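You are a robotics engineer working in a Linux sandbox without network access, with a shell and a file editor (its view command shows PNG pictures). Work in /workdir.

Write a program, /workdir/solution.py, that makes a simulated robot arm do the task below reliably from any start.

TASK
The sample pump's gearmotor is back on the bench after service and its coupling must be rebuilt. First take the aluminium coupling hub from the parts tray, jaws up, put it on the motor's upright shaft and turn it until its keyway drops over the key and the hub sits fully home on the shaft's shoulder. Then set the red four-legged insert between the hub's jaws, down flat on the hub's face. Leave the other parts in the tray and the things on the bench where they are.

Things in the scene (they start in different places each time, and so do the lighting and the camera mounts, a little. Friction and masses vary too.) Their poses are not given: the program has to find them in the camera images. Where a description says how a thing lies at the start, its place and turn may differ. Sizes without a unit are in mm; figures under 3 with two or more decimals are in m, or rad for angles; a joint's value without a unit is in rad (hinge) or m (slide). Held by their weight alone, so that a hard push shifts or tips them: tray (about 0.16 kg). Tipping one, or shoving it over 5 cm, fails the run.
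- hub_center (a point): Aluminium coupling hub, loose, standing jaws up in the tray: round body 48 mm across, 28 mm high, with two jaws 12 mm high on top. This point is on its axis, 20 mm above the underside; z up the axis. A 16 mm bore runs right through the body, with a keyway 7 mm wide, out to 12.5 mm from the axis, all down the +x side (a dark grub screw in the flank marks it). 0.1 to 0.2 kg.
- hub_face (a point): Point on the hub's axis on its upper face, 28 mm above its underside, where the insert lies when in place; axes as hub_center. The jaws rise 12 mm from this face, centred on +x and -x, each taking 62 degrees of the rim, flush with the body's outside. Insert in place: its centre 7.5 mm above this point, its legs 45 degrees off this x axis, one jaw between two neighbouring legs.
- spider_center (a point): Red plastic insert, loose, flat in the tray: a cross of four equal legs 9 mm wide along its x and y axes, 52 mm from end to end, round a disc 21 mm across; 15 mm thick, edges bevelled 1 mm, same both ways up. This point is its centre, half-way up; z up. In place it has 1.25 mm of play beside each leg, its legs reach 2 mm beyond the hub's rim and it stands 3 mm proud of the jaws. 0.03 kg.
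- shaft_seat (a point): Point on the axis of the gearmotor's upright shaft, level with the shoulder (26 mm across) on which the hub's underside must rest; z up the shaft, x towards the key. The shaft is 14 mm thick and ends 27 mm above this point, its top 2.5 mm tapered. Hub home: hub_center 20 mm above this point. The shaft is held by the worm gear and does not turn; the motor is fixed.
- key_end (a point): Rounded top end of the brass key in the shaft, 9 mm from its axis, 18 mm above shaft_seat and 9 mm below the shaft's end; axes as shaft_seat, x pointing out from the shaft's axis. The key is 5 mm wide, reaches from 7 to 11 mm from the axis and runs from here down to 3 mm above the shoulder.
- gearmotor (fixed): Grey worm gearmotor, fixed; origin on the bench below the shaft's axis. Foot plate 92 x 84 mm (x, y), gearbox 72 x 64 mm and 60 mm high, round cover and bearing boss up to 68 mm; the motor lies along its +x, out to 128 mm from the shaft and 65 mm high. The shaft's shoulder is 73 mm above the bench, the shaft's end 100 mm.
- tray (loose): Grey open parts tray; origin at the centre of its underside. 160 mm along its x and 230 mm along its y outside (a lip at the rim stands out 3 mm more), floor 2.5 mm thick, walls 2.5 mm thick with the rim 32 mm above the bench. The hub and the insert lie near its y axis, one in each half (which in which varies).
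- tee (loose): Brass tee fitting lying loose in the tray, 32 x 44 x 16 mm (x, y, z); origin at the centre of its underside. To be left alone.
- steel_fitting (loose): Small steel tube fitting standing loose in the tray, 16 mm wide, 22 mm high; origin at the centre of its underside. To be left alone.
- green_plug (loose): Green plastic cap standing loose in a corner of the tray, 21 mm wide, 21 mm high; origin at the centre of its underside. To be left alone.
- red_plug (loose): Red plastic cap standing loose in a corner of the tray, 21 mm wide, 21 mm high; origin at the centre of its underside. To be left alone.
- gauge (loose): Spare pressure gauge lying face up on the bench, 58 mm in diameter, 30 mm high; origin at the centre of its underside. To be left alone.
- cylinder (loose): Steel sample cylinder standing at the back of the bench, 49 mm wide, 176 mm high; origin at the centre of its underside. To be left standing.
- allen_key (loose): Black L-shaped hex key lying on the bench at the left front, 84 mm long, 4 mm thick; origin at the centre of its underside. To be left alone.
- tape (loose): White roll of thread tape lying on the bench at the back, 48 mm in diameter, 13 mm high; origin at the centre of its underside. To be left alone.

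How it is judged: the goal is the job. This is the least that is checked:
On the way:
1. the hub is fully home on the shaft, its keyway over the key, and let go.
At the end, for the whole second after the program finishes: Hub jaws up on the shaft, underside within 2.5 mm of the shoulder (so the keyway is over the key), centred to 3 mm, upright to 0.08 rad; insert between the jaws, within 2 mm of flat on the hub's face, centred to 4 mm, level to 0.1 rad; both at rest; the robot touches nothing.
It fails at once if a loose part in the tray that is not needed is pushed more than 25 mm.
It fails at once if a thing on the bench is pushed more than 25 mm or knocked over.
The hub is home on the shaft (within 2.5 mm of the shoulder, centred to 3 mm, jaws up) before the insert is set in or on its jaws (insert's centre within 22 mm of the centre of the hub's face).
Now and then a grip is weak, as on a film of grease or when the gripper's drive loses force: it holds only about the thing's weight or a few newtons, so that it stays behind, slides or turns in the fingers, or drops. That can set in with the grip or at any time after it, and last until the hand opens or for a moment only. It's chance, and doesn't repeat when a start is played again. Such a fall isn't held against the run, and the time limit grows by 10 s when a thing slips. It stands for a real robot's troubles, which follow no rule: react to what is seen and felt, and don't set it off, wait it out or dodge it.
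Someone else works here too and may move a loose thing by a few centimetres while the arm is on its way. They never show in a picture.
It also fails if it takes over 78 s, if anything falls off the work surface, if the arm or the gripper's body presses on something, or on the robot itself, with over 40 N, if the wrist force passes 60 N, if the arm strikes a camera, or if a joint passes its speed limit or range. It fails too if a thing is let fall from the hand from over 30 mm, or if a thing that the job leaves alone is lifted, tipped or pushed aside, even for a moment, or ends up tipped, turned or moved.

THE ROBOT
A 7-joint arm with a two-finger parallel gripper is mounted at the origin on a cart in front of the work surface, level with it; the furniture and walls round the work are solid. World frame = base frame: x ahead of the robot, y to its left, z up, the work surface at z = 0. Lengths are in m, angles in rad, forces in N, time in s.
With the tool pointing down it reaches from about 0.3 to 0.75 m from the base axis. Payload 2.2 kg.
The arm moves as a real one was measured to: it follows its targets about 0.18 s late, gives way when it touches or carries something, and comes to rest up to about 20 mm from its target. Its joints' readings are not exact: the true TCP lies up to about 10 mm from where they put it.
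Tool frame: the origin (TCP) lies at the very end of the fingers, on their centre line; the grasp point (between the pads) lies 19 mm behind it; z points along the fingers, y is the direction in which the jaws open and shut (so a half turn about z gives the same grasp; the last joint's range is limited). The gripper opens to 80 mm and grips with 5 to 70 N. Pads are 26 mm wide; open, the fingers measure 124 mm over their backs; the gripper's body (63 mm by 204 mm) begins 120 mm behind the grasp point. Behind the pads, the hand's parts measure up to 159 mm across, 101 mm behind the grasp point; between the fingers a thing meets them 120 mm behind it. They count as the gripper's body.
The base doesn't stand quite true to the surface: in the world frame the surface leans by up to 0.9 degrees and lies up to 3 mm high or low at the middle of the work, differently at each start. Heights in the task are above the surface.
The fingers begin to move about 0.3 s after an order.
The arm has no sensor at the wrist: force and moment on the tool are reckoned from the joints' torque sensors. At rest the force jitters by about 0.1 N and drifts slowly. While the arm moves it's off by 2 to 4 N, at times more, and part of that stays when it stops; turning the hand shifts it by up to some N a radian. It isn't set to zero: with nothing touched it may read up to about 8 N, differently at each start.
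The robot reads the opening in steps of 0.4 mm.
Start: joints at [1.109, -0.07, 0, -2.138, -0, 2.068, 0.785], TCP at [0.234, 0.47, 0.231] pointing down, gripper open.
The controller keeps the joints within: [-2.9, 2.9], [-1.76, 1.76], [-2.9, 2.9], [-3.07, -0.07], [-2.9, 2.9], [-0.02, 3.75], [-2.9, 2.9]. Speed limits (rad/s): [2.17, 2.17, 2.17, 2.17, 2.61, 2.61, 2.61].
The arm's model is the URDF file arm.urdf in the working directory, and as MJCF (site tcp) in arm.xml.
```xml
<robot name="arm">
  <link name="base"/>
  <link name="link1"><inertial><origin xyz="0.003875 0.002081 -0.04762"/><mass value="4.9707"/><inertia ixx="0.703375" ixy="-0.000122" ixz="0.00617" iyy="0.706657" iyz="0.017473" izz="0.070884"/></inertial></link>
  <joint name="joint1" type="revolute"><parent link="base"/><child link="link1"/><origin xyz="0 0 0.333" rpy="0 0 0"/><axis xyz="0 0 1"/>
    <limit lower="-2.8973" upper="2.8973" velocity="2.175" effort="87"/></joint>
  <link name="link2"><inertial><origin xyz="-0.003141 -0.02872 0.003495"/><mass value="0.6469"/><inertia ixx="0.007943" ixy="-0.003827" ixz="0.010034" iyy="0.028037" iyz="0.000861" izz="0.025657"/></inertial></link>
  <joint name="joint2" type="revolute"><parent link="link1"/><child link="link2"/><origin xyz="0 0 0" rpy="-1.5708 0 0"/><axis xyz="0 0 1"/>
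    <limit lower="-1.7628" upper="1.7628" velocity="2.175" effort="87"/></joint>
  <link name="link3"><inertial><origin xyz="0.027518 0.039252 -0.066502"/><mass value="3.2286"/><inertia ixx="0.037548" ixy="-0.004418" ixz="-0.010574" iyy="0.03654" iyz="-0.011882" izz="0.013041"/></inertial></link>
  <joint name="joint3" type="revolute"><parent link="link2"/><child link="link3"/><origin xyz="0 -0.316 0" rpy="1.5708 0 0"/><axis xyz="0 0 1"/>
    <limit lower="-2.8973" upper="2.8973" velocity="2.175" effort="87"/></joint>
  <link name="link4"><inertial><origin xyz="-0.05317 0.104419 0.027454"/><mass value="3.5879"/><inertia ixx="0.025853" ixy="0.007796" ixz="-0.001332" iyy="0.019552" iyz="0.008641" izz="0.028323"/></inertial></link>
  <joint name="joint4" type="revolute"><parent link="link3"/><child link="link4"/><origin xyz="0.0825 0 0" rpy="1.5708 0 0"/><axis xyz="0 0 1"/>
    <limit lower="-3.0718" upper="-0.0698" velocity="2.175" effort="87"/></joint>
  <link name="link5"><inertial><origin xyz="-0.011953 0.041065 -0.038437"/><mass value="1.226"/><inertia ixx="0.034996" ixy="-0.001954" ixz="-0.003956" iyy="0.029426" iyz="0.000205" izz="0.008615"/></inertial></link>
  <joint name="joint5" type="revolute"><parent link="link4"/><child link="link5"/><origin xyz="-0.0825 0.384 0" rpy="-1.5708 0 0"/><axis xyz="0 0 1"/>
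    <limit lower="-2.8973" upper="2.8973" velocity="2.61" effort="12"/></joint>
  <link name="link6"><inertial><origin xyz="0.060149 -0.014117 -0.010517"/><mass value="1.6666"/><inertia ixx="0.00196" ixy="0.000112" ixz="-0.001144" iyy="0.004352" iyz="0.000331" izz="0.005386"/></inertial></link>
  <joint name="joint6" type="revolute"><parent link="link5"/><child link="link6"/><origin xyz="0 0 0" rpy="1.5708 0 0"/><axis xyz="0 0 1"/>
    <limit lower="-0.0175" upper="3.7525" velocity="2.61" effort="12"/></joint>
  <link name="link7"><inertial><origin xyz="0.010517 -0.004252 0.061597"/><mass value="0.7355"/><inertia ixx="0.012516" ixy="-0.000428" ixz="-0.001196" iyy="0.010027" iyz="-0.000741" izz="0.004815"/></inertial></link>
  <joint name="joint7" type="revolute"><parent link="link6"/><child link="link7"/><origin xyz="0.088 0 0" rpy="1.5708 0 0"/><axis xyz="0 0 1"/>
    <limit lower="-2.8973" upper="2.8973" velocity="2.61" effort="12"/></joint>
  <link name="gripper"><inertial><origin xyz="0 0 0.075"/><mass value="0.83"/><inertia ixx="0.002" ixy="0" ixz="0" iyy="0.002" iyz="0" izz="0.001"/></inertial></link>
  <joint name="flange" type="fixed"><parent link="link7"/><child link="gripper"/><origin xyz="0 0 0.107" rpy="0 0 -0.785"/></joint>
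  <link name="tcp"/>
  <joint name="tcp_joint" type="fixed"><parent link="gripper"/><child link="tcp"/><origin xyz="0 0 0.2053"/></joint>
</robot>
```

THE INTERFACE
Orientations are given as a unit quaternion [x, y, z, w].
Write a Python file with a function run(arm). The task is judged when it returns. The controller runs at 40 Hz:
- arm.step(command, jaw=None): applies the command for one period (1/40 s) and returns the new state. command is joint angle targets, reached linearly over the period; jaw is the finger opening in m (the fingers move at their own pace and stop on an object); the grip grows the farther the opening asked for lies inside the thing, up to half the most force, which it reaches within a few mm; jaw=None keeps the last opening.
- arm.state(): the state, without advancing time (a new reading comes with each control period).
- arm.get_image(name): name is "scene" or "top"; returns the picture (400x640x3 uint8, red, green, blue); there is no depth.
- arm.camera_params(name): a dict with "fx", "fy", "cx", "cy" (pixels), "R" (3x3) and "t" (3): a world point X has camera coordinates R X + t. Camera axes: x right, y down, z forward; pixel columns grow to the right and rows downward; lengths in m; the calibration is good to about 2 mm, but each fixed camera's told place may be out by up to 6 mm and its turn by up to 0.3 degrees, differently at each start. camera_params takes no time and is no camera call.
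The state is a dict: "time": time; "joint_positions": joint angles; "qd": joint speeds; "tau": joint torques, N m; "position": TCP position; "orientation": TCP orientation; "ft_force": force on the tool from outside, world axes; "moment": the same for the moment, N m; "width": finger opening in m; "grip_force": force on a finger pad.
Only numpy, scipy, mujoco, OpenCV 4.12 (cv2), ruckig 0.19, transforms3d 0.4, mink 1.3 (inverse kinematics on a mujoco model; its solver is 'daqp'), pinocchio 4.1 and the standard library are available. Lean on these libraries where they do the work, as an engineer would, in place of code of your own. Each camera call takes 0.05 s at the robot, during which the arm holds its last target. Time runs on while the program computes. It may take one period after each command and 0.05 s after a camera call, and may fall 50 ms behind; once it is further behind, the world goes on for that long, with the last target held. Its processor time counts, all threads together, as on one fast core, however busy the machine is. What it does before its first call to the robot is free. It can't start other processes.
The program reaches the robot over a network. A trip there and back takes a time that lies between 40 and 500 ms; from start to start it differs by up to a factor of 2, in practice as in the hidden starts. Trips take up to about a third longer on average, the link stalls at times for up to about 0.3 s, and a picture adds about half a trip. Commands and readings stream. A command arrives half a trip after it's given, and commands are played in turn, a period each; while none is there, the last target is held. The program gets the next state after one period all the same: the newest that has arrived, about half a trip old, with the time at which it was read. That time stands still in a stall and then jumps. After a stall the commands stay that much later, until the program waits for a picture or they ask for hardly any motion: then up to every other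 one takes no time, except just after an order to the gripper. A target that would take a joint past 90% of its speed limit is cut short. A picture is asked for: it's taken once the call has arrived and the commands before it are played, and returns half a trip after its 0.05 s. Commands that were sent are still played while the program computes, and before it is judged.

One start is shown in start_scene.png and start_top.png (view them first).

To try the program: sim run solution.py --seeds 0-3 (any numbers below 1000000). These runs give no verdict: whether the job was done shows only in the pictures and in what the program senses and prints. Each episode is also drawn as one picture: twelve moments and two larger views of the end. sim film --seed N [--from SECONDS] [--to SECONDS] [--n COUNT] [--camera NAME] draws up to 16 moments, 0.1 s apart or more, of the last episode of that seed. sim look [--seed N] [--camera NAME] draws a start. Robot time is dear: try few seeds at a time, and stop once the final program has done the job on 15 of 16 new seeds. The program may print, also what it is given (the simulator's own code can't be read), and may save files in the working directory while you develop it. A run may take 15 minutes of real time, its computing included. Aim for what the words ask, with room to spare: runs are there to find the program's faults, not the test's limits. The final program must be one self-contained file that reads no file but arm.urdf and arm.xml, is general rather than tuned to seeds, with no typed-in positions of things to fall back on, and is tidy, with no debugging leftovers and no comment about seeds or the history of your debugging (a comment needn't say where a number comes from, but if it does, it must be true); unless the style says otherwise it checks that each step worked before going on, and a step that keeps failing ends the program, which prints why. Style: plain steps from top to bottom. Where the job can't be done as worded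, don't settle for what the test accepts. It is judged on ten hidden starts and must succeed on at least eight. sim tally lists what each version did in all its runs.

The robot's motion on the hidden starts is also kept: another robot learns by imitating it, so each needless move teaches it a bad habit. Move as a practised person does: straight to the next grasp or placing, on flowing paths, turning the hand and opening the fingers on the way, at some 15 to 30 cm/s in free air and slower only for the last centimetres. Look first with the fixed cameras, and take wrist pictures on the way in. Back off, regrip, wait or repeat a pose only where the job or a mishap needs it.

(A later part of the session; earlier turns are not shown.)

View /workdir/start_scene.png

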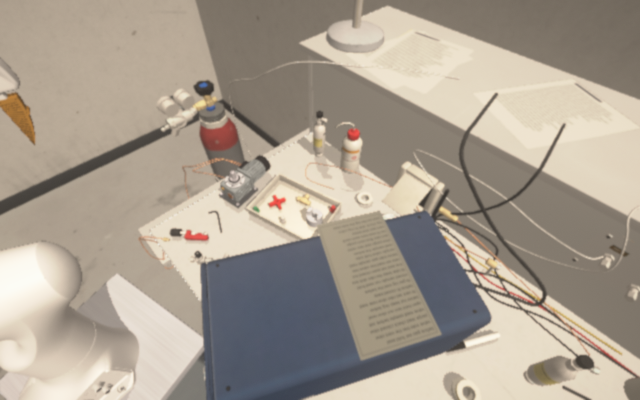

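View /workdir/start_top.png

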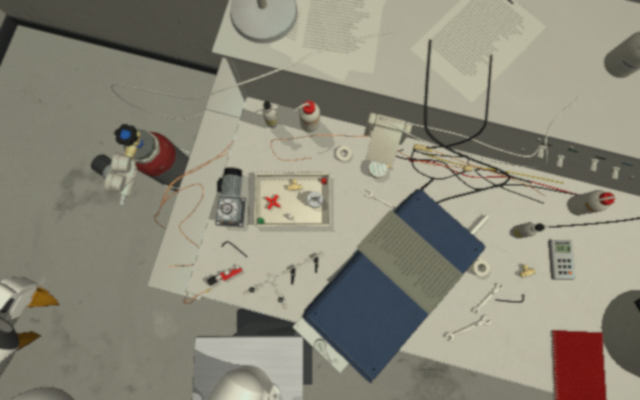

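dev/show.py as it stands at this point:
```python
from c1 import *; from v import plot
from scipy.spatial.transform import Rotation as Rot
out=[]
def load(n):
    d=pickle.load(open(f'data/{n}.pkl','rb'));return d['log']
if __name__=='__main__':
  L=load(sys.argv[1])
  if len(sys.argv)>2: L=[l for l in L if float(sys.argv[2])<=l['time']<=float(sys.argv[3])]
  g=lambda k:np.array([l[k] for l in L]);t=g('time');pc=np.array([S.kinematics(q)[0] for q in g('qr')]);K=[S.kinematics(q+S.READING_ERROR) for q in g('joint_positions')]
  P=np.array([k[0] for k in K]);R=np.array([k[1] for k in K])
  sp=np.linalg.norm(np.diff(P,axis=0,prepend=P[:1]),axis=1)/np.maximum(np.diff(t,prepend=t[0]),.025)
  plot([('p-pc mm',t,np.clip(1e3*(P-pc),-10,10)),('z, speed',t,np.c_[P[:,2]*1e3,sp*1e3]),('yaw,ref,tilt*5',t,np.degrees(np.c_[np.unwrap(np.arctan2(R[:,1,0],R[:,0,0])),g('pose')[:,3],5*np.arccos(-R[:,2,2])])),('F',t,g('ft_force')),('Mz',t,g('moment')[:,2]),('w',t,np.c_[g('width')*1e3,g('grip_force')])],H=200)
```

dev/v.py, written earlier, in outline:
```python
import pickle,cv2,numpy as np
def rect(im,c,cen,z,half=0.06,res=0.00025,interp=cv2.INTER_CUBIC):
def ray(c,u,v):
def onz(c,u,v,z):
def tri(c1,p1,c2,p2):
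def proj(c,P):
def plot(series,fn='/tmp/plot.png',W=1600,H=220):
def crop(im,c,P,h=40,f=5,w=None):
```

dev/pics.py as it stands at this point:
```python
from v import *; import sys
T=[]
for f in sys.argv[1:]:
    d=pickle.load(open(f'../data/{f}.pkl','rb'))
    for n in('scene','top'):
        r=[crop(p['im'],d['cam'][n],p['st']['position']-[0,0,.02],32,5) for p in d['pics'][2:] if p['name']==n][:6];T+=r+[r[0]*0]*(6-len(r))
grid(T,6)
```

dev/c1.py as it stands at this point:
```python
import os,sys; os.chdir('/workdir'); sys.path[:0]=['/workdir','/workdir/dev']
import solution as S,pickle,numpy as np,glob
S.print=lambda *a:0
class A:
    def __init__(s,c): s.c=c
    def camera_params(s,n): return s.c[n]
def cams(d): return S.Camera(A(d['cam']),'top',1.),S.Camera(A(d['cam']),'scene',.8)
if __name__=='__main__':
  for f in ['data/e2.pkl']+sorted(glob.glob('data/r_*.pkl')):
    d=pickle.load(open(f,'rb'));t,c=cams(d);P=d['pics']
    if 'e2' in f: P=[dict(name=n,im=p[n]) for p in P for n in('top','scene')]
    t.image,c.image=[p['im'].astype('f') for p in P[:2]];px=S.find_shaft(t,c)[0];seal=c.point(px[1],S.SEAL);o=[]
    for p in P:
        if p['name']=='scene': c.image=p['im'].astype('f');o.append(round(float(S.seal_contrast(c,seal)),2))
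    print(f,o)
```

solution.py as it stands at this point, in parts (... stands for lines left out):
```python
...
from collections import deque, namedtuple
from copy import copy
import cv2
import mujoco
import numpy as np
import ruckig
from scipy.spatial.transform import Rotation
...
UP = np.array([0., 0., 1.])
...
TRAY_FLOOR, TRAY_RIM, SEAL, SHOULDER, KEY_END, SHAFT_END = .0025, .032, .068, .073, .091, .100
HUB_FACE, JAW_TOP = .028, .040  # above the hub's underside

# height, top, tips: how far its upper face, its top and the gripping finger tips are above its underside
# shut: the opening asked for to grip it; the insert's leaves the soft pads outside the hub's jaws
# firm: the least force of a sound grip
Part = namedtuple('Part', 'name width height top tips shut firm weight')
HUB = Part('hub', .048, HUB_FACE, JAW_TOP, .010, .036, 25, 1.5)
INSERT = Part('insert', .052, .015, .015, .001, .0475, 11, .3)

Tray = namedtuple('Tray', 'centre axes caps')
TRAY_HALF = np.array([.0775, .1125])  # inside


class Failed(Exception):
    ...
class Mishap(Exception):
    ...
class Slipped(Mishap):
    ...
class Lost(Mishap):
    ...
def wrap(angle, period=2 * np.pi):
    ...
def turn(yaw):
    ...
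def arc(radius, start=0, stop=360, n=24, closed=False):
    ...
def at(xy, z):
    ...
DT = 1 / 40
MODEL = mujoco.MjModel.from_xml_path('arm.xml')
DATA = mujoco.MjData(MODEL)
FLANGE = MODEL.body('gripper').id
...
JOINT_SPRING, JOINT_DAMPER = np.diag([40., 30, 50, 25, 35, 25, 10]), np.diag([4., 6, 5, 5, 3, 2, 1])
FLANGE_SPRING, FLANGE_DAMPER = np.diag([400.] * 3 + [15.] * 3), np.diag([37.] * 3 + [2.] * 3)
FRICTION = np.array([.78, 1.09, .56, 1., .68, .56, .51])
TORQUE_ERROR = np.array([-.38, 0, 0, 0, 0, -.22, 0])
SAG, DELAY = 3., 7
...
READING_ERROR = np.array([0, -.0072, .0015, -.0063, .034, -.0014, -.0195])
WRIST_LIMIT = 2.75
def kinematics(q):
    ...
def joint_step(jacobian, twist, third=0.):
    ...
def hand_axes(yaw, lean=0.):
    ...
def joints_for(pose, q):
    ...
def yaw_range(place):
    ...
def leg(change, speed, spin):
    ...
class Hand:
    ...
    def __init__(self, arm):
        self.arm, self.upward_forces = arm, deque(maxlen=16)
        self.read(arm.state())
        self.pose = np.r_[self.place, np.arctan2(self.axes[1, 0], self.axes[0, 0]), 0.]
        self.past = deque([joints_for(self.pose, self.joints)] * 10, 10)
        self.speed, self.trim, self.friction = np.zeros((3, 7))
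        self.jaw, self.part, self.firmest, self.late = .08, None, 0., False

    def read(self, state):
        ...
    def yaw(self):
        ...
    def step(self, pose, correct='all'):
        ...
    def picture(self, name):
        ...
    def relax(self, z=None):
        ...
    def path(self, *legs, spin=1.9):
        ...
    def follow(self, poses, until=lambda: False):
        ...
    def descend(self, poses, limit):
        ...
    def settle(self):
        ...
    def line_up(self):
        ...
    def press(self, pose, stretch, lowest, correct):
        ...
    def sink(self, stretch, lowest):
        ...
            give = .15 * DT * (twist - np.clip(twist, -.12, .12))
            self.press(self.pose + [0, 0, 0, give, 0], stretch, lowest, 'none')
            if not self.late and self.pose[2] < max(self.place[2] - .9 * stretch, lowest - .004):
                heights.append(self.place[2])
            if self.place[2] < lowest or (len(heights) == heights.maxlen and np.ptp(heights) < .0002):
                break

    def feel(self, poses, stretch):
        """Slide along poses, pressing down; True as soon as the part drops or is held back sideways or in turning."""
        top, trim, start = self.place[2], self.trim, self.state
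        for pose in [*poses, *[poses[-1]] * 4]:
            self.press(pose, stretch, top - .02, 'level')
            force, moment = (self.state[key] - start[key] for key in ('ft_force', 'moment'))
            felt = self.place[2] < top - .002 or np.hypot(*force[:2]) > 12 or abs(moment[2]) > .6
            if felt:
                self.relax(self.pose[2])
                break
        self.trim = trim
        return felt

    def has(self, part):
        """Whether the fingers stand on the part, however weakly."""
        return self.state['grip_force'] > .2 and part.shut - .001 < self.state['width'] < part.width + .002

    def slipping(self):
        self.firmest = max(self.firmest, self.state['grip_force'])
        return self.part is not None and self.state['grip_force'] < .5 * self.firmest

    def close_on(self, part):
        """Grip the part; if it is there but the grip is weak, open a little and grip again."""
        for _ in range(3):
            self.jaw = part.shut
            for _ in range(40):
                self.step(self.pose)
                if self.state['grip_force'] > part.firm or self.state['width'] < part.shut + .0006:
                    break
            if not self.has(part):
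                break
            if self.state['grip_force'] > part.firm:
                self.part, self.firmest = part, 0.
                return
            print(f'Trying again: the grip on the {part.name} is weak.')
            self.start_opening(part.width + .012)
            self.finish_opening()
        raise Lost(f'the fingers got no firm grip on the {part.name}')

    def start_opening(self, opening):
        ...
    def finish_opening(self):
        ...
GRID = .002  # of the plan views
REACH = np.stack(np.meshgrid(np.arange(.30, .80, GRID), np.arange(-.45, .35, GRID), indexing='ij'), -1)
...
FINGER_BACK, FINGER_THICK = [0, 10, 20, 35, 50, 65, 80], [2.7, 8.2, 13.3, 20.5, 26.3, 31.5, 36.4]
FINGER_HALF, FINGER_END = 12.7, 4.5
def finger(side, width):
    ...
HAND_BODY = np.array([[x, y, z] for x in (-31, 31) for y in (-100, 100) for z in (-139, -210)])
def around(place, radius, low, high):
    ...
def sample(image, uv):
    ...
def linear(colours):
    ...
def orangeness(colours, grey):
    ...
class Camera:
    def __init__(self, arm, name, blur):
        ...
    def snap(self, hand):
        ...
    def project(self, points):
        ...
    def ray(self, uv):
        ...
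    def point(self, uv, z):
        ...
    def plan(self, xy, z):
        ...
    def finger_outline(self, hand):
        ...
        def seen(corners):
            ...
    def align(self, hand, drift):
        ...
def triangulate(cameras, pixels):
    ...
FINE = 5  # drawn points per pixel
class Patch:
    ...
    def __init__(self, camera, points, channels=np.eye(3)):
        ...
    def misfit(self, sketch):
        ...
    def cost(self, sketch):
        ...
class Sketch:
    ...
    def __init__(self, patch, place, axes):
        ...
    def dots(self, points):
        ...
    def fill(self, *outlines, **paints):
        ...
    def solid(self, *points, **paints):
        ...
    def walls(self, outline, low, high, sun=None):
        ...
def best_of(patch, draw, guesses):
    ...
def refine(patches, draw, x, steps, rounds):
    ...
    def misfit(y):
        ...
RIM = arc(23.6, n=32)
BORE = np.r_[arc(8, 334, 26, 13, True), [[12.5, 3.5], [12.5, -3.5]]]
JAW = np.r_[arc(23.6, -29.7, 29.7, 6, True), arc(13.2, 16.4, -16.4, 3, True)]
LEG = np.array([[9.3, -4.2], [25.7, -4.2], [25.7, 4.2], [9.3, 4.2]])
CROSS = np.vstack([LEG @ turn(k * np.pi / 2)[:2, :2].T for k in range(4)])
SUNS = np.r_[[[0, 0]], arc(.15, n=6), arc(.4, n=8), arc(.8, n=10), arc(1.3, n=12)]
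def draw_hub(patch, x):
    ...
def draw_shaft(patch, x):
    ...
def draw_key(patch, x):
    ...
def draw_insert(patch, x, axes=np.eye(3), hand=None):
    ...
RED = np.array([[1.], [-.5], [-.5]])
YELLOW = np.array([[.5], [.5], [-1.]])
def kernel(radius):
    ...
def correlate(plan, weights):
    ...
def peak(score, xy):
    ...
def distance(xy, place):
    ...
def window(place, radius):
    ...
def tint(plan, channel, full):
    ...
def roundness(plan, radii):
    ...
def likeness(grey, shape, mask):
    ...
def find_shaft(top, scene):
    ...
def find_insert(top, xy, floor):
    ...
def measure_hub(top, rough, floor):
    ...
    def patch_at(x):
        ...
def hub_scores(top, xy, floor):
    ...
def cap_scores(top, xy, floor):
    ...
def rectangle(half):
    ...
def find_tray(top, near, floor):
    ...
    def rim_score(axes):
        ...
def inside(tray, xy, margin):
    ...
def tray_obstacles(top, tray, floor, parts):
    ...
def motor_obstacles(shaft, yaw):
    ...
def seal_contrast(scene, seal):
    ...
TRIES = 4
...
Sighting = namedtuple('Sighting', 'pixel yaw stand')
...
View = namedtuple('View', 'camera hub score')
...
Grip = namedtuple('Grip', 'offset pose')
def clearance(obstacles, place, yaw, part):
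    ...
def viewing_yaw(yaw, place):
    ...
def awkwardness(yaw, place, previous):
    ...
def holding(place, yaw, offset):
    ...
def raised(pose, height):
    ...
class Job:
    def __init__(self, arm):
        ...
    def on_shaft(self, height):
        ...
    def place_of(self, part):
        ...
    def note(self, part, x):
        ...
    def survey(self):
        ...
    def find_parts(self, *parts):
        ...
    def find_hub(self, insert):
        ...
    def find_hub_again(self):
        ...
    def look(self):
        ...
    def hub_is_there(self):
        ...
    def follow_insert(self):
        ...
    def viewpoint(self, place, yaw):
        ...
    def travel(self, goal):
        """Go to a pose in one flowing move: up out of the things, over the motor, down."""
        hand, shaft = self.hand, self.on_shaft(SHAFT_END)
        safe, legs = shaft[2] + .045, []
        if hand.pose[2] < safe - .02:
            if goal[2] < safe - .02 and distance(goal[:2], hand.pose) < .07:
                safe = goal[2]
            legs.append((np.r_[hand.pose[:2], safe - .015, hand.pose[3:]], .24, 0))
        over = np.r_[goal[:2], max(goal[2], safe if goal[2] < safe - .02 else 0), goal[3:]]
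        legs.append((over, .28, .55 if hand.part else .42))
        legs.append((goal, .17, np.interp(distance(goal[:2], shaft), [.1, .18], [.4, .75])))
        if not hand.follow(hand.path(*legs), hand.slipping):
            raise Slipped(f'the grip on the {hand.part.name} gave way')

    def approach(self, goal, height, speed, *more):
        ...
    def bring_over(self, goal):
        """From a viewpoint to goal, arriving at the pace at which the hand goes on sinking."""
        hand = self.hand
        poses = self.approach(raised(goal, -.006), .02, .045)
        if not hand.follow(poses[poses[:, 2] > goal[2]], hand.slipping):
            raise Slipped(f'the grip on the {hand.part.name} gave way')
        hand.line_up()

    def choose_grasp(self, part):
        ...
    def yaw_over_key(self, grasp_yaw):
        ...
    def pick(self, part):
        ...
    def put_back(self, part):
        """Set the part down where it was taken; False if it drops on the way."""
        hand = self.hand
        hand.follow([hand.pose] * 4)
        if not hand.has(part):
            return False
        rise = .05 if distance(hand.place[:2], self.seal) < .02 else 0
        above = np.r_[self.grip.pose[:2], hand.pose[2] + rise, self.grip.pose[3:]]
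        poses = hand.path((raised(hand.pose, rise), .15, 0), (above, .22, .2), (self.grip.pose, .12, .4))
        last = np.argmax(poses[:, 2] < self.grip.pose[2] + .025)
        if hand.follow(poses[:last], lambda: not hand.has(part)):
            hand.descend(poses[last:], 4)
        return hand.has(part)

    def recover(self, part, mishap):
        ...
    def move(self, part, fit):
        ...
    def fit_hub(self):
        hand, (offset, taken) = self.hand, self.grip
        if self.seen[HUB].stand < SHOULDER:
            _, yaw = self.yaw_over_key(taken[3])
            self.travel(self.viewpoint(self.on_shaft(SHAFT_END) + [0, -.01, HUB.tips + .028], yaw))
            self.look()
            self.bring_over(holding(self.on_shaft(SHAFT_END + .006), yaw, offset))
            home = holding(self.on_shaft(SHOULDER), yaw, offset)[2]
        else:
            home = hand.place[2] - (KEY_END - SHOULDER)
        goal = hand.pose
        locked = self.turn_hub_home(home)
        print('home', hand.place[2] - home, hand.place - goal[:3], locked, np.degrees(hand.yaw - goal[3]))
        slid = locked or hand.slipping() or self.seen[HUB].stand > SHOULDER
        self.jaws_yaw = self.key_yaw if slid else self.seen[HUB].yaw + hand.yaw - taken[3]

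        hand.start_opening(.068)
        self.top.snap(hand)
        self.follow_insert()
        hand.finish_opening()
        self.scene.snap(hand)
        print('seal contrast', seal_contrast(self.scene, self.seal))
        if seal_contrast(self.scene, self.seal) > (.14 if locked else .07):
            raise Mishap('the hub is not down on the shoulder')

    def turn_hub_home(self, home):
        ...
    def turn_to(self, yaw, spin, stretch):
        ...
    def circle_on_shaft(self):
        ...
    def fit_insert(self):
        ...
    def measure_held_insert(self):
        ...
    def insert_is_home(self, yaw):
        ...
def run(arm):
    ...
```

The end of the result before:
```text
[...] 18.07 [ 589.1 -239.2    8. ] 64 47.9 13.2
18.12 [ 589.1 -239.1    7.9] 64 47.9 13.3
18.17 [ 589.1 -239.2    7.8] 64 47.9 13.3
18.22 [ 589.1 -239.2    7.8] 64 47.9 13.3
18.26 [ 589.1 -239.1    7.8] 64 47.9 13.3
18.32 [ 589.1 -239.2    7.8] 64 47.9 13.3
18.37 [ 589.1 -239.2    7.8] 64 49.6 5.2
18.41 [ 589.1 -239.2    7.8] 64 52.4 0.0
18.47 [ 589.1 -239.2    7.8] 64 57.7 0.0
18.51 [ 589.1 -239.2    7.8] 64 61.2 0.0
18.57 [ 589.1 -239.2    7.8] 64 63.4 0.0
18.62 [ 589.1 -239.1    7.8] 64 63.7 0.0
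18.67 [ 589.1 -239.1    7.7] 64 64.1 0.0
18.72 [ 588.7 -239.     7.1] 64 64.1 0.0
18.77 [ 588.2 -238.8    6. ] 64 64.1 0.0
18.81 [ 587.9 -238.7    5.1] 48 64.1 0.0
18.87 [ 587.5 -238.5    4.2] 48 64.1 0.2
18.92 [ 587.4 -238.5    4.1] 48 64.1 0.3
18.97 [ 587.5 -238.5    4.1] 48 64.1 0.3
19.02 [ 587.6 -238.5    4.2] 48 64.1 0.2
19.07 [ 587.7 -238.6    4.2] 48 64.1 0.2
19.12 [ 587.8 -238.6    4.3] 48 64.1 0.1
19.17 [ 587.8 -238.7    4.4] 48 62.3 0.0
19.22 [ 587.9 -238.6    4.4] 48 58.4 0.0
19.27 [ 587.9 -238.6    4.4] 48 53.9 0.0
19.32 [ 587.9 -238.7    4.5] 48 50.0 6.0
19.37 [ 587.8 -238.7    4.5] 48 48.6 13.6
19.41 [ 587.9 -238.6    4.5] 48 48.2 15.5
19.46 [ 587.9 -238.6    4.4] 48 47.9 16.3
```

```bash
cd /workdir && python - <<'E'
s=open('solution.py').read()
def rep(a,b,n=1):
    global s
    assert s.count(a)==n,(s.count(a),a)
    s=s.replace(a,b)
rep(".001, .0475, 11, .3)",".001, .047, 10, .3)")
rep("self.jaw, self.part, self.firmest, self.late = .08, None, 0., False","self.jaw, self.part, self.late = .08, None, False")
rep("""        self.firmest = max(self.firmest, self.state['grip_force'])
        return self.part is not None and self.state['grip_force'] < .5 * self.firmest
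""","""        return self.part is not None and self.state['grip_force'] < self.part.firm
""")
rep("self.part, self.firmest = part, 0.","self.part = part")
rep('''        """From a viewpoint to goal, arriving at the pace at which the hand goes on sinking."""''','''        """From a viewpoint to goal, arriving at sinking pace. This close, even a weak grip is best carried on with."""''')
rep("""        if not hand.follow(poses[poses[:, 2] > goal[2]], hand.slipping):
            raise Slipped(f'the grip on the {hand.part.name} gave way')
""","""        if not hand.follow(poses[poses[:, 2] > goal[2]], lambda: not hand.has(hand.part)):
            raise Lost(f'the {hand.part.name} dropped from the hand')
""")
rep("""        rise = .05 if distance(hand.place[:2], self.seal) < .02 else 0
""","""        away = distance(hand.pose[:2], self.grip.pose) > .04
        rise = max(self.on_shaft(CARRYING)[2] - hand.pose[2], 0) if away else 0
""")
rep("""        hand, shaft = self.hand, self.on_shaft(SHAFT_END)
        safe, legs = shaft[2] + .045, []
""","""        hand, safe, legs = self.hand, self.on_shaft(CARRYING)[2], []
""")
rep("np.interp(distance(goal[:2], shaft), [.1, .18]","np.interp(distance(goal[:2], self.seal), [.1, .18]")
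rep("TRIES = 4\n","TRIES = 4\nCARRYING = SHAFT_END + .045  # the height at which the fingers cross the bench\n")
open('solution.py','w').write(s)
E
cat > dev/fault.sh <<'E'
cd /workdir; cat solution.py dev/rec_tail.py dev/$1.py > dev/rec.py; sim run dev/rec.py --seeds $2 | grep -v -e ' align ' -e ' seal \[' -e ' room '
E
cat > dev/fa.py <<'E'

# estimates spoilt on purpose: hub 'moved' 3 cm, then its yaw flipped; insert 'moved' 3 cm; jaws' yaw off by 20 degrees
_s=Job.survey
def survey(j):
    _s(j);h=j.seen[HUB];j.seen[HUB]=h._replace(pixel=h.pixel+[7,7])
Job.survey=survey
_f=Job.find_hub_again
Job.find_hub_again=lambda j:_f(j)+[0,0,0,np.pi,0,0]
_h=Job.fit_hub
def fit_hub(j):
    _h(j);j.jaws_yaw+=.35;h=j.seen[INSERT];j.seen[INSERT]=h._replace(pixel=h.pixel+[-7,7])
Job.fit_hub=fit_hub
E
cat > dev/fb.py <<'E'

# hub placed 9 mm off along the pads with its yaw 60 degrees off, let go on the key; insert let go on top of the jaws
_h=Job.fit_hub;N=[0,0]
def fit_hub(j):
    N[0]+=1
    if N[0]==1:
        j.grip=j.grip._replace(offset=j.grip.offset+[.009,0,0]);j.key_yaw+=1.
        def t(home):
            j.hand.sink(.015,home-.01);print('test sunk',j.hand.place[2]-home);j.circle_on_shaft();j.hand.sink(.015,home-.01);print('test spiral',j.hand.place[2]-home)
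            j.key_yaw-=1.;del j.turn_hub_home
            if j.hand.place[2]>home+.022: raise Mishap('test: not on the shaft')
            return False
        j.turn_hub_home=t
    _h(j)
Job.fit_hub=fit_hub
_i=Job.fit_insert
def fit_insert(j):
    N[1]+=1
    if N[1]==1:
        j.jaws_yaw+=.7;sink=j.hand.sink
        def s(*a):
            sink(*a);del j.hand.sink;j.jaws_yaw-=.7;h=j.hand;y=h.yaw;h.start_opening(.07);h.finish_opening();h.follow(h.path((raised(h.pose,.055),.2,0)));h.settle();j.scene.snap(h)
            print('test home?',j.insert_is_home(y));raise Lost('test')
        j.hand.sink=s
    _i(j)
Job.fit_insert=fit_insert
E
sh dev/fault.sh fa 13; sh dev/fault.sh fb 14
```

```text
seed 13: stopped at 31.07 s: the program stopped with an error, or used up its computing time (31.07 s, 1.3 s of it while the program computed)
  peaks (forces smoothed over 0.04 s; joint_speed as a share of its limit): {'wrist_N': 9.64, 'joint_speed': 0.78}
  printed:
    Traceback (most recent call last):
      File "/workdir/dev/rec.py", line 1303, in run
        try: _run(r)
             ~~~~^^^
      File "/workdir/dev/rec.py", line 1281, in run
        job.move(HUB, job.fit_hub)
        ~~~~~~~~^^^^^^^^^^^^^^^^^^
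      File "/workdir/dev/rec.py", line 1133, in move
        self.recover(part, mishap)
        ~~~~~~~~~~~~^^^^^^^^^^^^^^
      File "/workdir/dev/rec.py", line 1123, in recover
        self.find_parts(*{part, INSERT})
        ~~~~~~~~~~~~~~~^^^^^^^^^^^^^^^^^
      File "/workdir/dev/rec.py", line 925, in find_parts
        self.note(HUB, self.find_hub_again() if self.first_view else self.find_hub(insert))
                       ~~~~~~~~~~~~~~~~~~~^^
      File "/workdir/dev/rec.py", line 1317, in <lambda>
        Job.find_hub_again=lambda j:_f(j)+[0,0,0,np.pi,0,0]
                                    ~~~~~^~~~~~~~~~~~~~~~~~
    ValueError: operands could not be broadcast together with shapes (4,) (6,) 
    0.8 hub score 0.8379067 0.16170847
    1.1 survey [0.6238 0.0566 0.068 ] 295.0 24.871124710521265 [ 0.5768 -0.2666  0.0025] [ 0.5133 -0.1564  0.0025]
    5.3 hub there 0.12775862 0.59689265
    5.3 Trying again: the hub is not where it was.
    8.6 hub again 0.83533955 0.8379067
    12.1 hub there 0.8266628 0.8266628
    14.1 grip hub [-0.0003  0.      0.0094] 0.014437129722460224 0.0025681676385666888
    19.3 sunk 0.014914821931778052
    20.5 swept 0.015127295041336405 23.039273762835908
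    22.9 swept 0.015073113372436484 -23.300176155409925
    25.2 swept 0.015021454778634855 23.12913552795302
    28.1 home 0.014727093091341861 [ 0.0005  0.0002 -0.0183] True -54.20732670480784
    28.3 insert [ 0.5138 -0.1568  0.0051] [ 0.5138 -0.1569  0.0051  0.701 ]
    28.9 seal contrast 0.20856607
    28.9 Trying again: the hub is not down on the shoulder.
    saved r_674e_0
seed 13 drawn, picture: /workdir/pics/film_27_13.png
1 run
seed 14: ran (62.34 s, 1.36 s of it while the program computed)
  peaks (forces smoothed over 0.04 s; joint_speed as a share of its limit): {'wrist_N': 15.58, 'joint_speed': 0.78}
  printed:
    0.7 hub score 0.8741702 0.1659327
    1.0 survey [0.6062 0.0321 0.068 ] 45.0 30.032714662316863 [ 0.546  -0.1031  0.0025] [ 0.5156 -0.222   0.0025]
    4.7 hub there 0.8818751 0.8818751
    6.6 grip hub [-0.0003  0.      0.0097] 0.014465714360261561 0.0023145742237211733
    10.5 test sunk 0.025370881336398865
    13.8 test spiral 0.015767270933130934
    13.8 home 0.015767270933130934 [-0.0066  0.0046 -0.0173] False 0.1792868799224266
    13.9 insert [ 0.5125 -0.2231  0.0048] [ 0.5126 -0.2232  0.0048  0.4754]
    14.4 seal contrast 0.06896579
    16.8 insert [ 0.5119 -0.2232  0.0048] [ 0.5119 -0.2232  0.0048  0.4745]
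    18.7 touch -0.0021384459461801925 0.00017612827754098087 0.0035389618932531453
    19.3 grip insert [-0.0001  0.      0.0008] 0.004143285242715455 0.000876128277540981
    21.8 held 0.048928 35.0000275997445 [-0.0001  0.      0.0008] [-0.0009 -0.0007  0.0005] -0.2729311849726217 [array([143.4419]), array([190.5916])]
    24.9 final [ 0.011   0.0092 -0.    ] 0.5351078210873738 [85.7614]
    24.9 test home? False
    24.9 Trying again: test.
    28.9 insert [0.607  0.032  0.1143] [0.6071 0.032  0.1143 0.1281]
    30.6 grip insert [-0.0001  0.      0.0006] 0.11486596137443258 0.000876128277540981
    32.0 held 0.048576 35.000067226392275 [-0.0001  0.      0.0006] [ 0.0028 -0.0007  0.0015] -0.3195848401338667 [array([124.9488]), array([151.635])]
    33.8 sunk 0.014371595636555518 [-0.0032  0.001  -0.0016]
    41.4 felt 0.0018396868153978951 [ 0.003  -0.0013 -0.0142] -34.7278958178248
    43.0 final [ 0.0108  0.0082 -0.    ] -0.8766900509095481 [54.8625]
    43.0 Trying again: the insert is not lying between the jaws.
    47.0 insert [0.6052 0.029  0.1135] [0.6051 0.029  0.1135 0.3332]
    48.8 grip insert [ 0.0002 -0.      0.0004] 0.11390077932461501 0.000876128277540981
    50.3 held 0.048928 35.0000039068982 [ 0.0002 -0.      0.0004] [ 0.0018 -0.0007  0.0008] 0.24511593224914294 [array([148.691]), array([186.6954])]
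    51.9 sunk 0.012354269847869692 [ 0.0021 -0.0001 -0.0036]
    59.4 felt -7.029696747623548e-06 [-0.007   0.0157 -0.016 ] -29.165346084869654
    60.9 final [-0.0009  0.0006  0.    ] -0.35922470255115635 [61.3758]
    60.9 The hub is home on the shaft and the insert lies between its jaws.
    saved r_8377_0
seed 14 drawn, picture: /workdir/pics/film_28_14.png
1 run
```

```bash
cd /workdir/dev && python show.py r_674e_0 14 29; python - <<'E'
from v import *
T=[]
for f,P in(('r_8377_0',[.606,.032,.085]),('r_674e_0',[.624,.056,.085]),('r_30af_1',[.663,.016,.085]),('r_91ac_0',[.602,.038,.085])):
  d=pickle.load(open(f'../data/{f}.pkl','rb'))
  S=[p for p in d['pics'] if p['name']=='scene']
  for p in [S[0],[p for p in S if .075<p['st']['position'][2]<.11 and abs(p['st']['position'][1]-P[1])<.02][0]]:
        im=crop(p['im'],d['cam'][p['name']],P,20,9);im=(255*(im/255)**.7).astype('u1');cv2.putText(im,'%.1f'%p['st']['time'],(5,20),0,.6,(0,0,255));T.append(im)
grid(T,4)
E
```

View /tmp/a.png

View /tmp/plot.png

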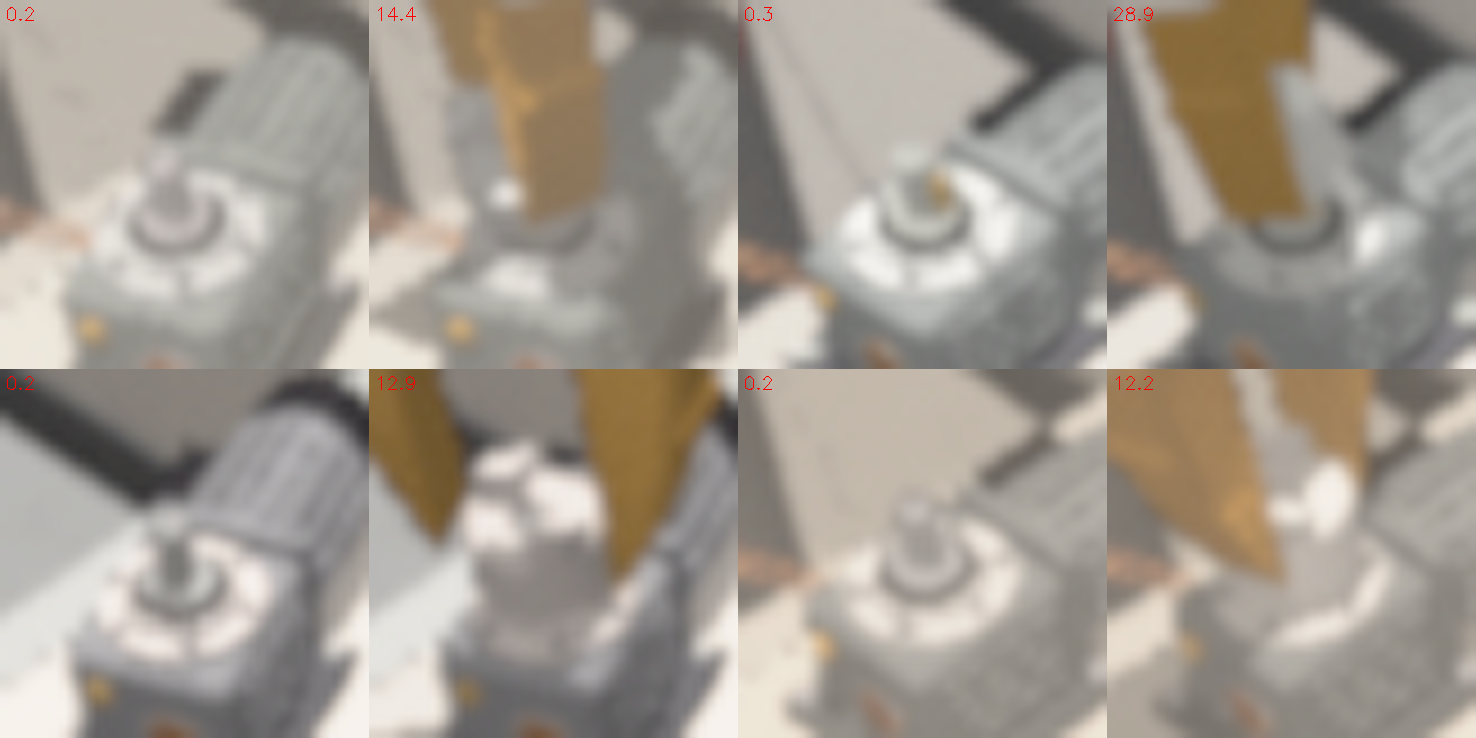

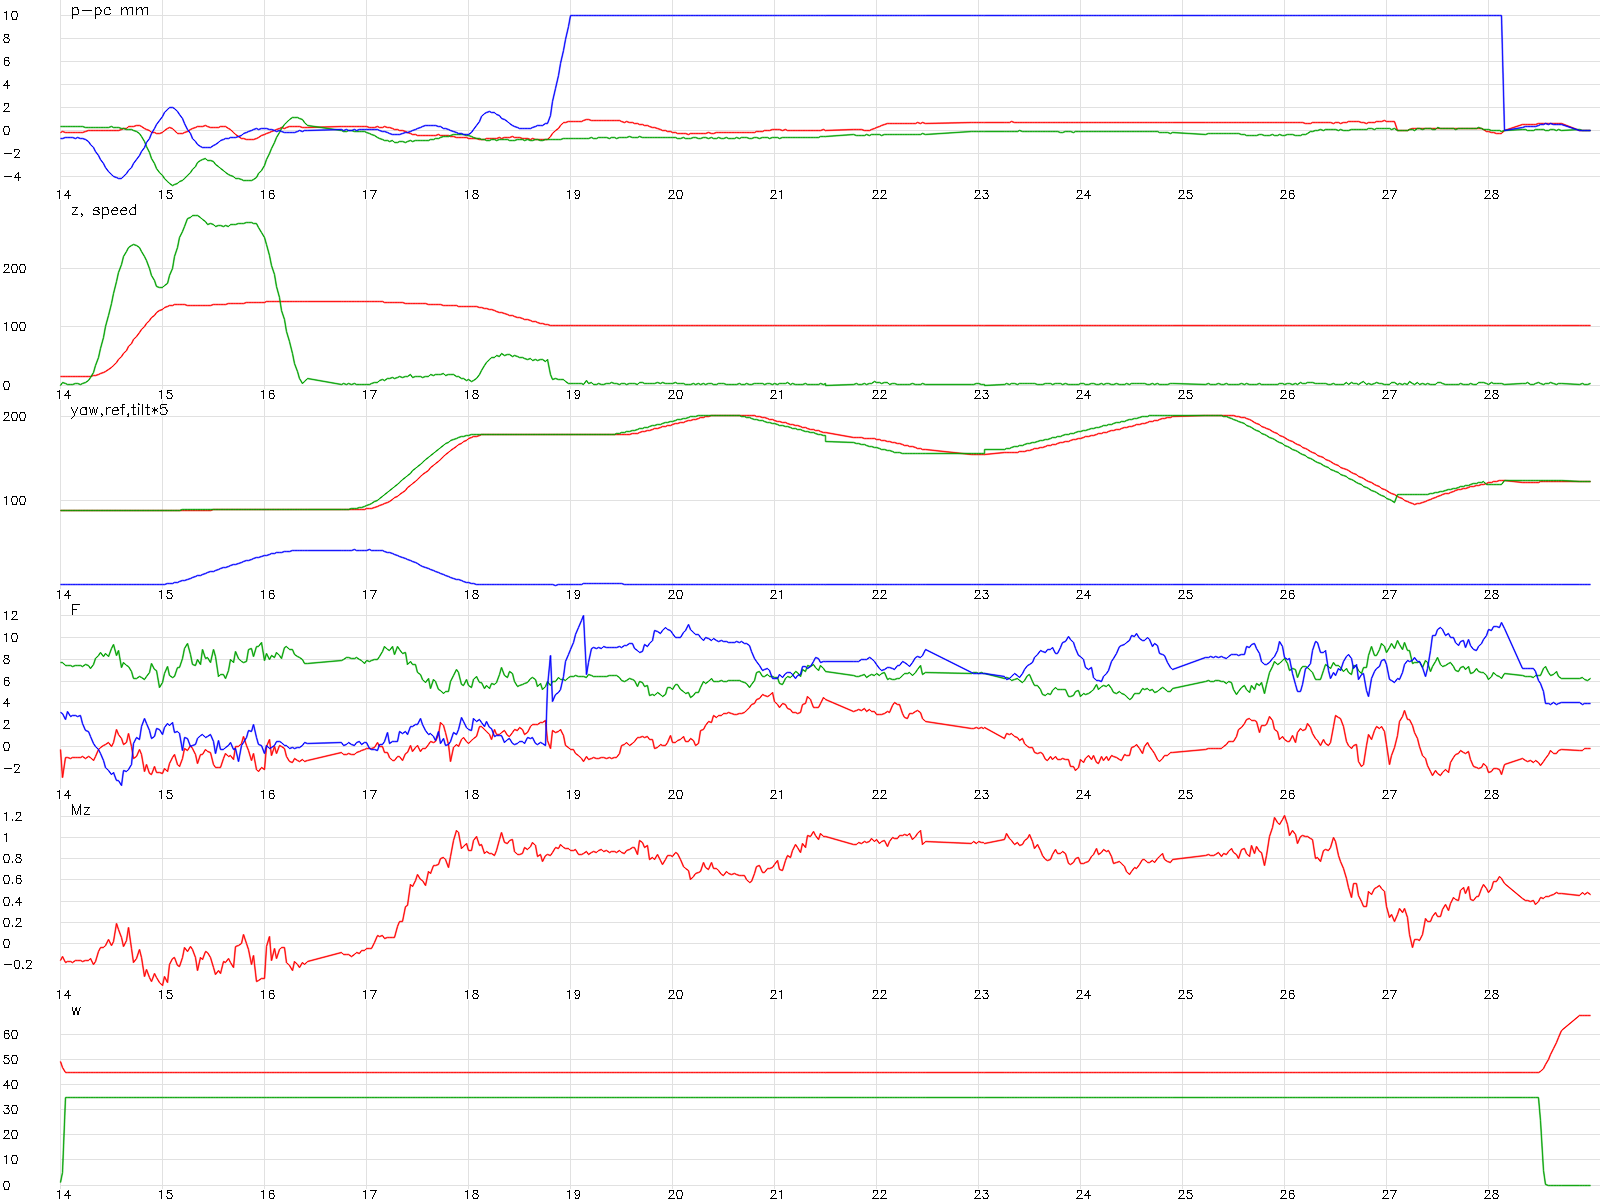

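```bash
cd /workdir && python - <<'E'
s=open('solution.py').read()
def rep(a,b,n=1):
    global s
    assert s.count(a)==n,(s.count(a),a)
    s=s.replace(a,b)
a=s.index("    def feel(self");b=s.index("    def has(self")
s=s[:a]+'''    def feel(self, poses, stretch):
        """Slide along poses, pressing down; True as soon as the part drops or is held back sideways or in turning."""
        top, trim, force = self.place[2], self.trim, self.state['ft_force']
        twists = deque([(self.yaw, self.state['moment'][2])])  # the reading drifts as the hand turns: keep it recent
        for pose in [*poses, *[poses[-1]] * 4]:
            self.press(pose, stretch, top - .02, 'level')
            twists.append((self.yaw, self.state['moment'][2]))
            while abs(twists[0][0] - self.yaw) > .25:
                twists.popleft()
            against = (twists[0][1] - twists[-1][1]) * np.sign(pose[3] - twists[0][0])
            felt = self.place[2] < top - .002 or np.hypot(*(self.state['ft_force'] - force)[:2]) > 12 or against > .6
            if felt:
                self.relax(self.pose[2])
                break
        self.trim = trim
        return felt

'''+s[b:]
rep("(.14 if locked else .07)","(.14 if locked else .045)")
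open('solution.py','w').write(s)
E
sed -i 's/lambda j:_f(j)+\[0,0,0,np.pi,0,0\]/lambda j:_f(j)[:4]+[0,0,0,np.pi]/' dev/fa.py
cd dev; python - <<'E'
from c1 import *
for f in sorted(glob.glob('data/r_*.pkl')):
    d=pickle.load(open(f,'rb'));t,c=cams(d);P=d['pics']
    t.image=P[0]['im'].astype('f');c.image=[p for p in P if p['name']=='scene'][0]['im'].astype('f');px=S.find_shaft(t,c)[0];seal=c.point(px[1],S.SEAL);o=[]
    for p in P:
        if p['name']=='scene': c.image=p['im'].astype('f');o.append(round(float(S.seal_contrast(c,seal)),3))
    print(f,o[:8])
E
cd ..; sh dev/fault.sh fa 13; sh dev/fault.sh fb 14
```

```text
data/r_0062_0.pkl [0.215, 0.211, 0.227, 0.015, -0.0, 0.004, 0.01]
data/r_0e09_0.pkl [0.264, 0.247, 0.249, 0.224, 0.212, 0.266, 0.269]
data/r_0e09_1.pkl [0.264, 0.248, 0.248, 0.204, -0.098, 0.007, 0.014, 0.005]
data/r_0e09_2.pkl [0.264, 0.247, 0.191, -0.132, 0.002, 0.011, -0.007]
data/r_30af_0.pkl [0.242, 0.001, 0.265, 0.165]
data/r_30af_1.pkl [0.242, 0.002, 0.268, -0.009, 0.014, -0.012, -0.003, -0.011]
data/r_674e_0.pkl [0.242, 0.101, 0.241, 0.229, 0.204]
data/r_691e_0.pkl [0.265, 0.009, 0.218, -0.011, 0.021, 0.018, 0.019, 0.022]
data/r_691e_1.pkl [0.265, -0.018, 0.215, -0.016, 0.012, 0.002, 0.0]
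data/r_72f4_0.pkl [0.294, 0.228, 0.191, 0.005, 0.013, 0.013, -0.004]
data/r_8377_0.pkl [0.197, 0.116, -0.007, 0.071, 0.035, 0.085, 0.092, 0.086]
data/r_8a2c_0.pkl [0.252, 0.254, 0.253, 0.01, 0.027, 0.029, 0.012]
data/r_8c89_0.pkl [0.318, 0.24, 0.232, -0.005, 0.022, -0.009, -0.037]
data/r_8db0_0.pkl [0.251, -0.028, 0.189, -0.001, 0.039, 0.031, 0.028]
data/r_91ac_0.pkl [0.21, -0.025, 0.11, 0.022, -0.012, 0.027, 0.027]
data/r_b909_0.pkl [0.232, 0.103, 0.134, 0.002, 0.002, -0.004, 0.002]
data/r_d76b_0.pkl [0.212, 0.223, 0.219, 0.006, -0.046, 0.008, 0.002]
data/r_dc74_0.pkl [0.203, 0.103, 0.198, 0.008, -0.002, 0.011, 0.01]
data/r_edea_0.pkl [0.27, 0.098, 0.181, 0.009, 0.024, 0.014, 0.008]
data/r_f69d_0.pkl [0.251, 0.254, 0.123, 0.021, 0.001, 0.036, 0.025]
data/r_f71b_0.pkl [0.17, 0.034, 0.147, -0.001, 0.006, 0.001, -0.002]
data/r_fbf0_0.pkl [0.212, -0.03, 0.165, -0.003, 0.001, 0.013, 0.012]
seed 13: ran (32.34 s, 1.31 s of it while the program computed)
  peaks (forces smoothed over 0.04 s; joint_speed as a share of its limit): {'wrist_N': 13.84, 'joint_speed': 0.78}
  printed:
    0.8 hub score 0.8379067 0.16170847
    1.2 survey [0.6238 0.0566 0.068 ] 295.0 24.871124710521265 [ 0.5768 -0.2666  0.0025] [ 0.5133 -0.1564  0.0025]
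    5.4 hub there 0.11479083 0.6010188
    5.4 Trying again: the hub is not where it was.
    8.6 hub again 0.83587855 0.8379067
    12.1 hub there 0.83173984 0.83173984
    14.1 grip hub [-0.0002  0.      0.0094] 0.014489320292505742 0.0026001171045790666
    19.4 sunk 0.015579848855543518
    20.6 swept 0.01566188575296361 23.033809987500643
    23.0 swept 0.01567844298149275 -23.287331836714305
    25.3 swept 0.01567520975302912 23.101959480376983
    28.7 swept 0.01575950955613227 -157.56964321707454
    30.3 swept -0.0019794821941457458 -181.31328143445756
    30.3 home -0.0019794821941457458 [ 0.0018 -0.0009 -0.035 ] False -181.3578265821706
    30.5 insert [ 0.5139 -0.1568  0.0051] [ 0.5139 -0.1568  0.0051  0.7013]
    31.0 seal contrast 0.0032850504
    saved r_674e_1
seed 13 drawn, picture: /workdir/pics/film_29_13.png
1 run
seed 14: ran (51.87 s, 1.23 s of it while the program computed)
  peaks (forces smoothed over 0.04 s; joint_speed as a share of its limit): {'wrist_N': 14.27, 'joint_speed': 0.79}
  printed:
    0.7 hub score 0.8741702 0.1659327
    1.0 survey [0.6062 0.0321 0.068 ] 45.0 30.032714662316863 [ 0.546  -0.1031  0.0025] [ 0.5156 -0.222   0.0025]
    4.8 hub there 0.8807721 0.8807721
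    6.7 grip hub [-0.0003  0.      0.0096] 0.01437865760281476 0.0022379907830860635
    10.6 test sunk 0.025318263868002705
    13.8 test spiral 0.01570601943611291
    13.8 home 0.01570601943611291 [-0.0067  0.0045 -0.0173] False 0.2954618291273478
    14.0 insert [ 0.5126 -0.2231  0.0047] [ 0.5126 -0.2232  0.0047  0.4747]
    14.5 seal contrast 0.07856113
    14.5 Trying again: the hub is not down on the shoulder.
    20.4 grip hub [0.0004 0.     0.0095] 0.09142100325065713 0.0012031564109581602
    21.0 sunk 0.017378680786068065
    22.2 swept 0.017538240166865574 22.863457752146356
    24.2 swept 0.017299243855197835 -23.18680967439746
    26.2 swept 0.017380723555532426 22.923917489466863
    28.4 swept 0.005475747311677173 -62.1946342538627
    28.4 home 0.005475747311677173 [ 0.0019  0.0009 -0.013 ] False -62.1946342538627
    28.6 insert [ 0.5136 -0.2239  0.0037] [ 0.5133 -0.2238  0.0037  0.4729]
    29.1 seal contrast 0.012433767
    31.4 insert [ 0.5125 -0.2234  0.0037] [ 0.5125 -0.2235  0.0037  0.4732]
    33.2 touch -0.000797405975636975 0.0004057504353211852 0.0034906455550908627
    33.8 grip insert [0.     0.     0.0009] 0.004536272735965047 0.0011057504353211853
    36.4 held 0.048576 34.99995119869709 [0.     0.     0.0009] [ 0.0006 -0.0006  0.0004] 0.04295284464047488 [array([143.6566]), array([183.5965])]
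    39.7 final [0.0054 0.0035 0.    ] -0.860883407871511 [129.7823]
    39.7 test home? True
    39.7 Trying again: test.
    43.6 insert [0.6052 0.0306 0.115 ] [0.6052 0.0306 0.115  0.6906]
    45.4 grip insert [ 0.0003 -0.      0.0007] 0.11568583868303076 0.0011057504353211853
    46.9 held 0.048576 34.998788349330425 [ 0.0003 -0.      0.0007] [ 0.0005 -0.0005  0.0015] 0.06534753675559539 [array([139.603]), array([194.8511])]
    48.9 sunk -0.0015065283146769165 [ 0.0013 -0.0001 -0.0175]
    50.5 final [-0.0005 -0.0024  0.    ] -0.3442892666838911 [87.1431]
    50.5 The hub is home on the shaft and the insert lies between its jaws.
    saved r_8377_1
seed 14 drawn, picture: /workdir/pics/film_30_14.png
1 run
```

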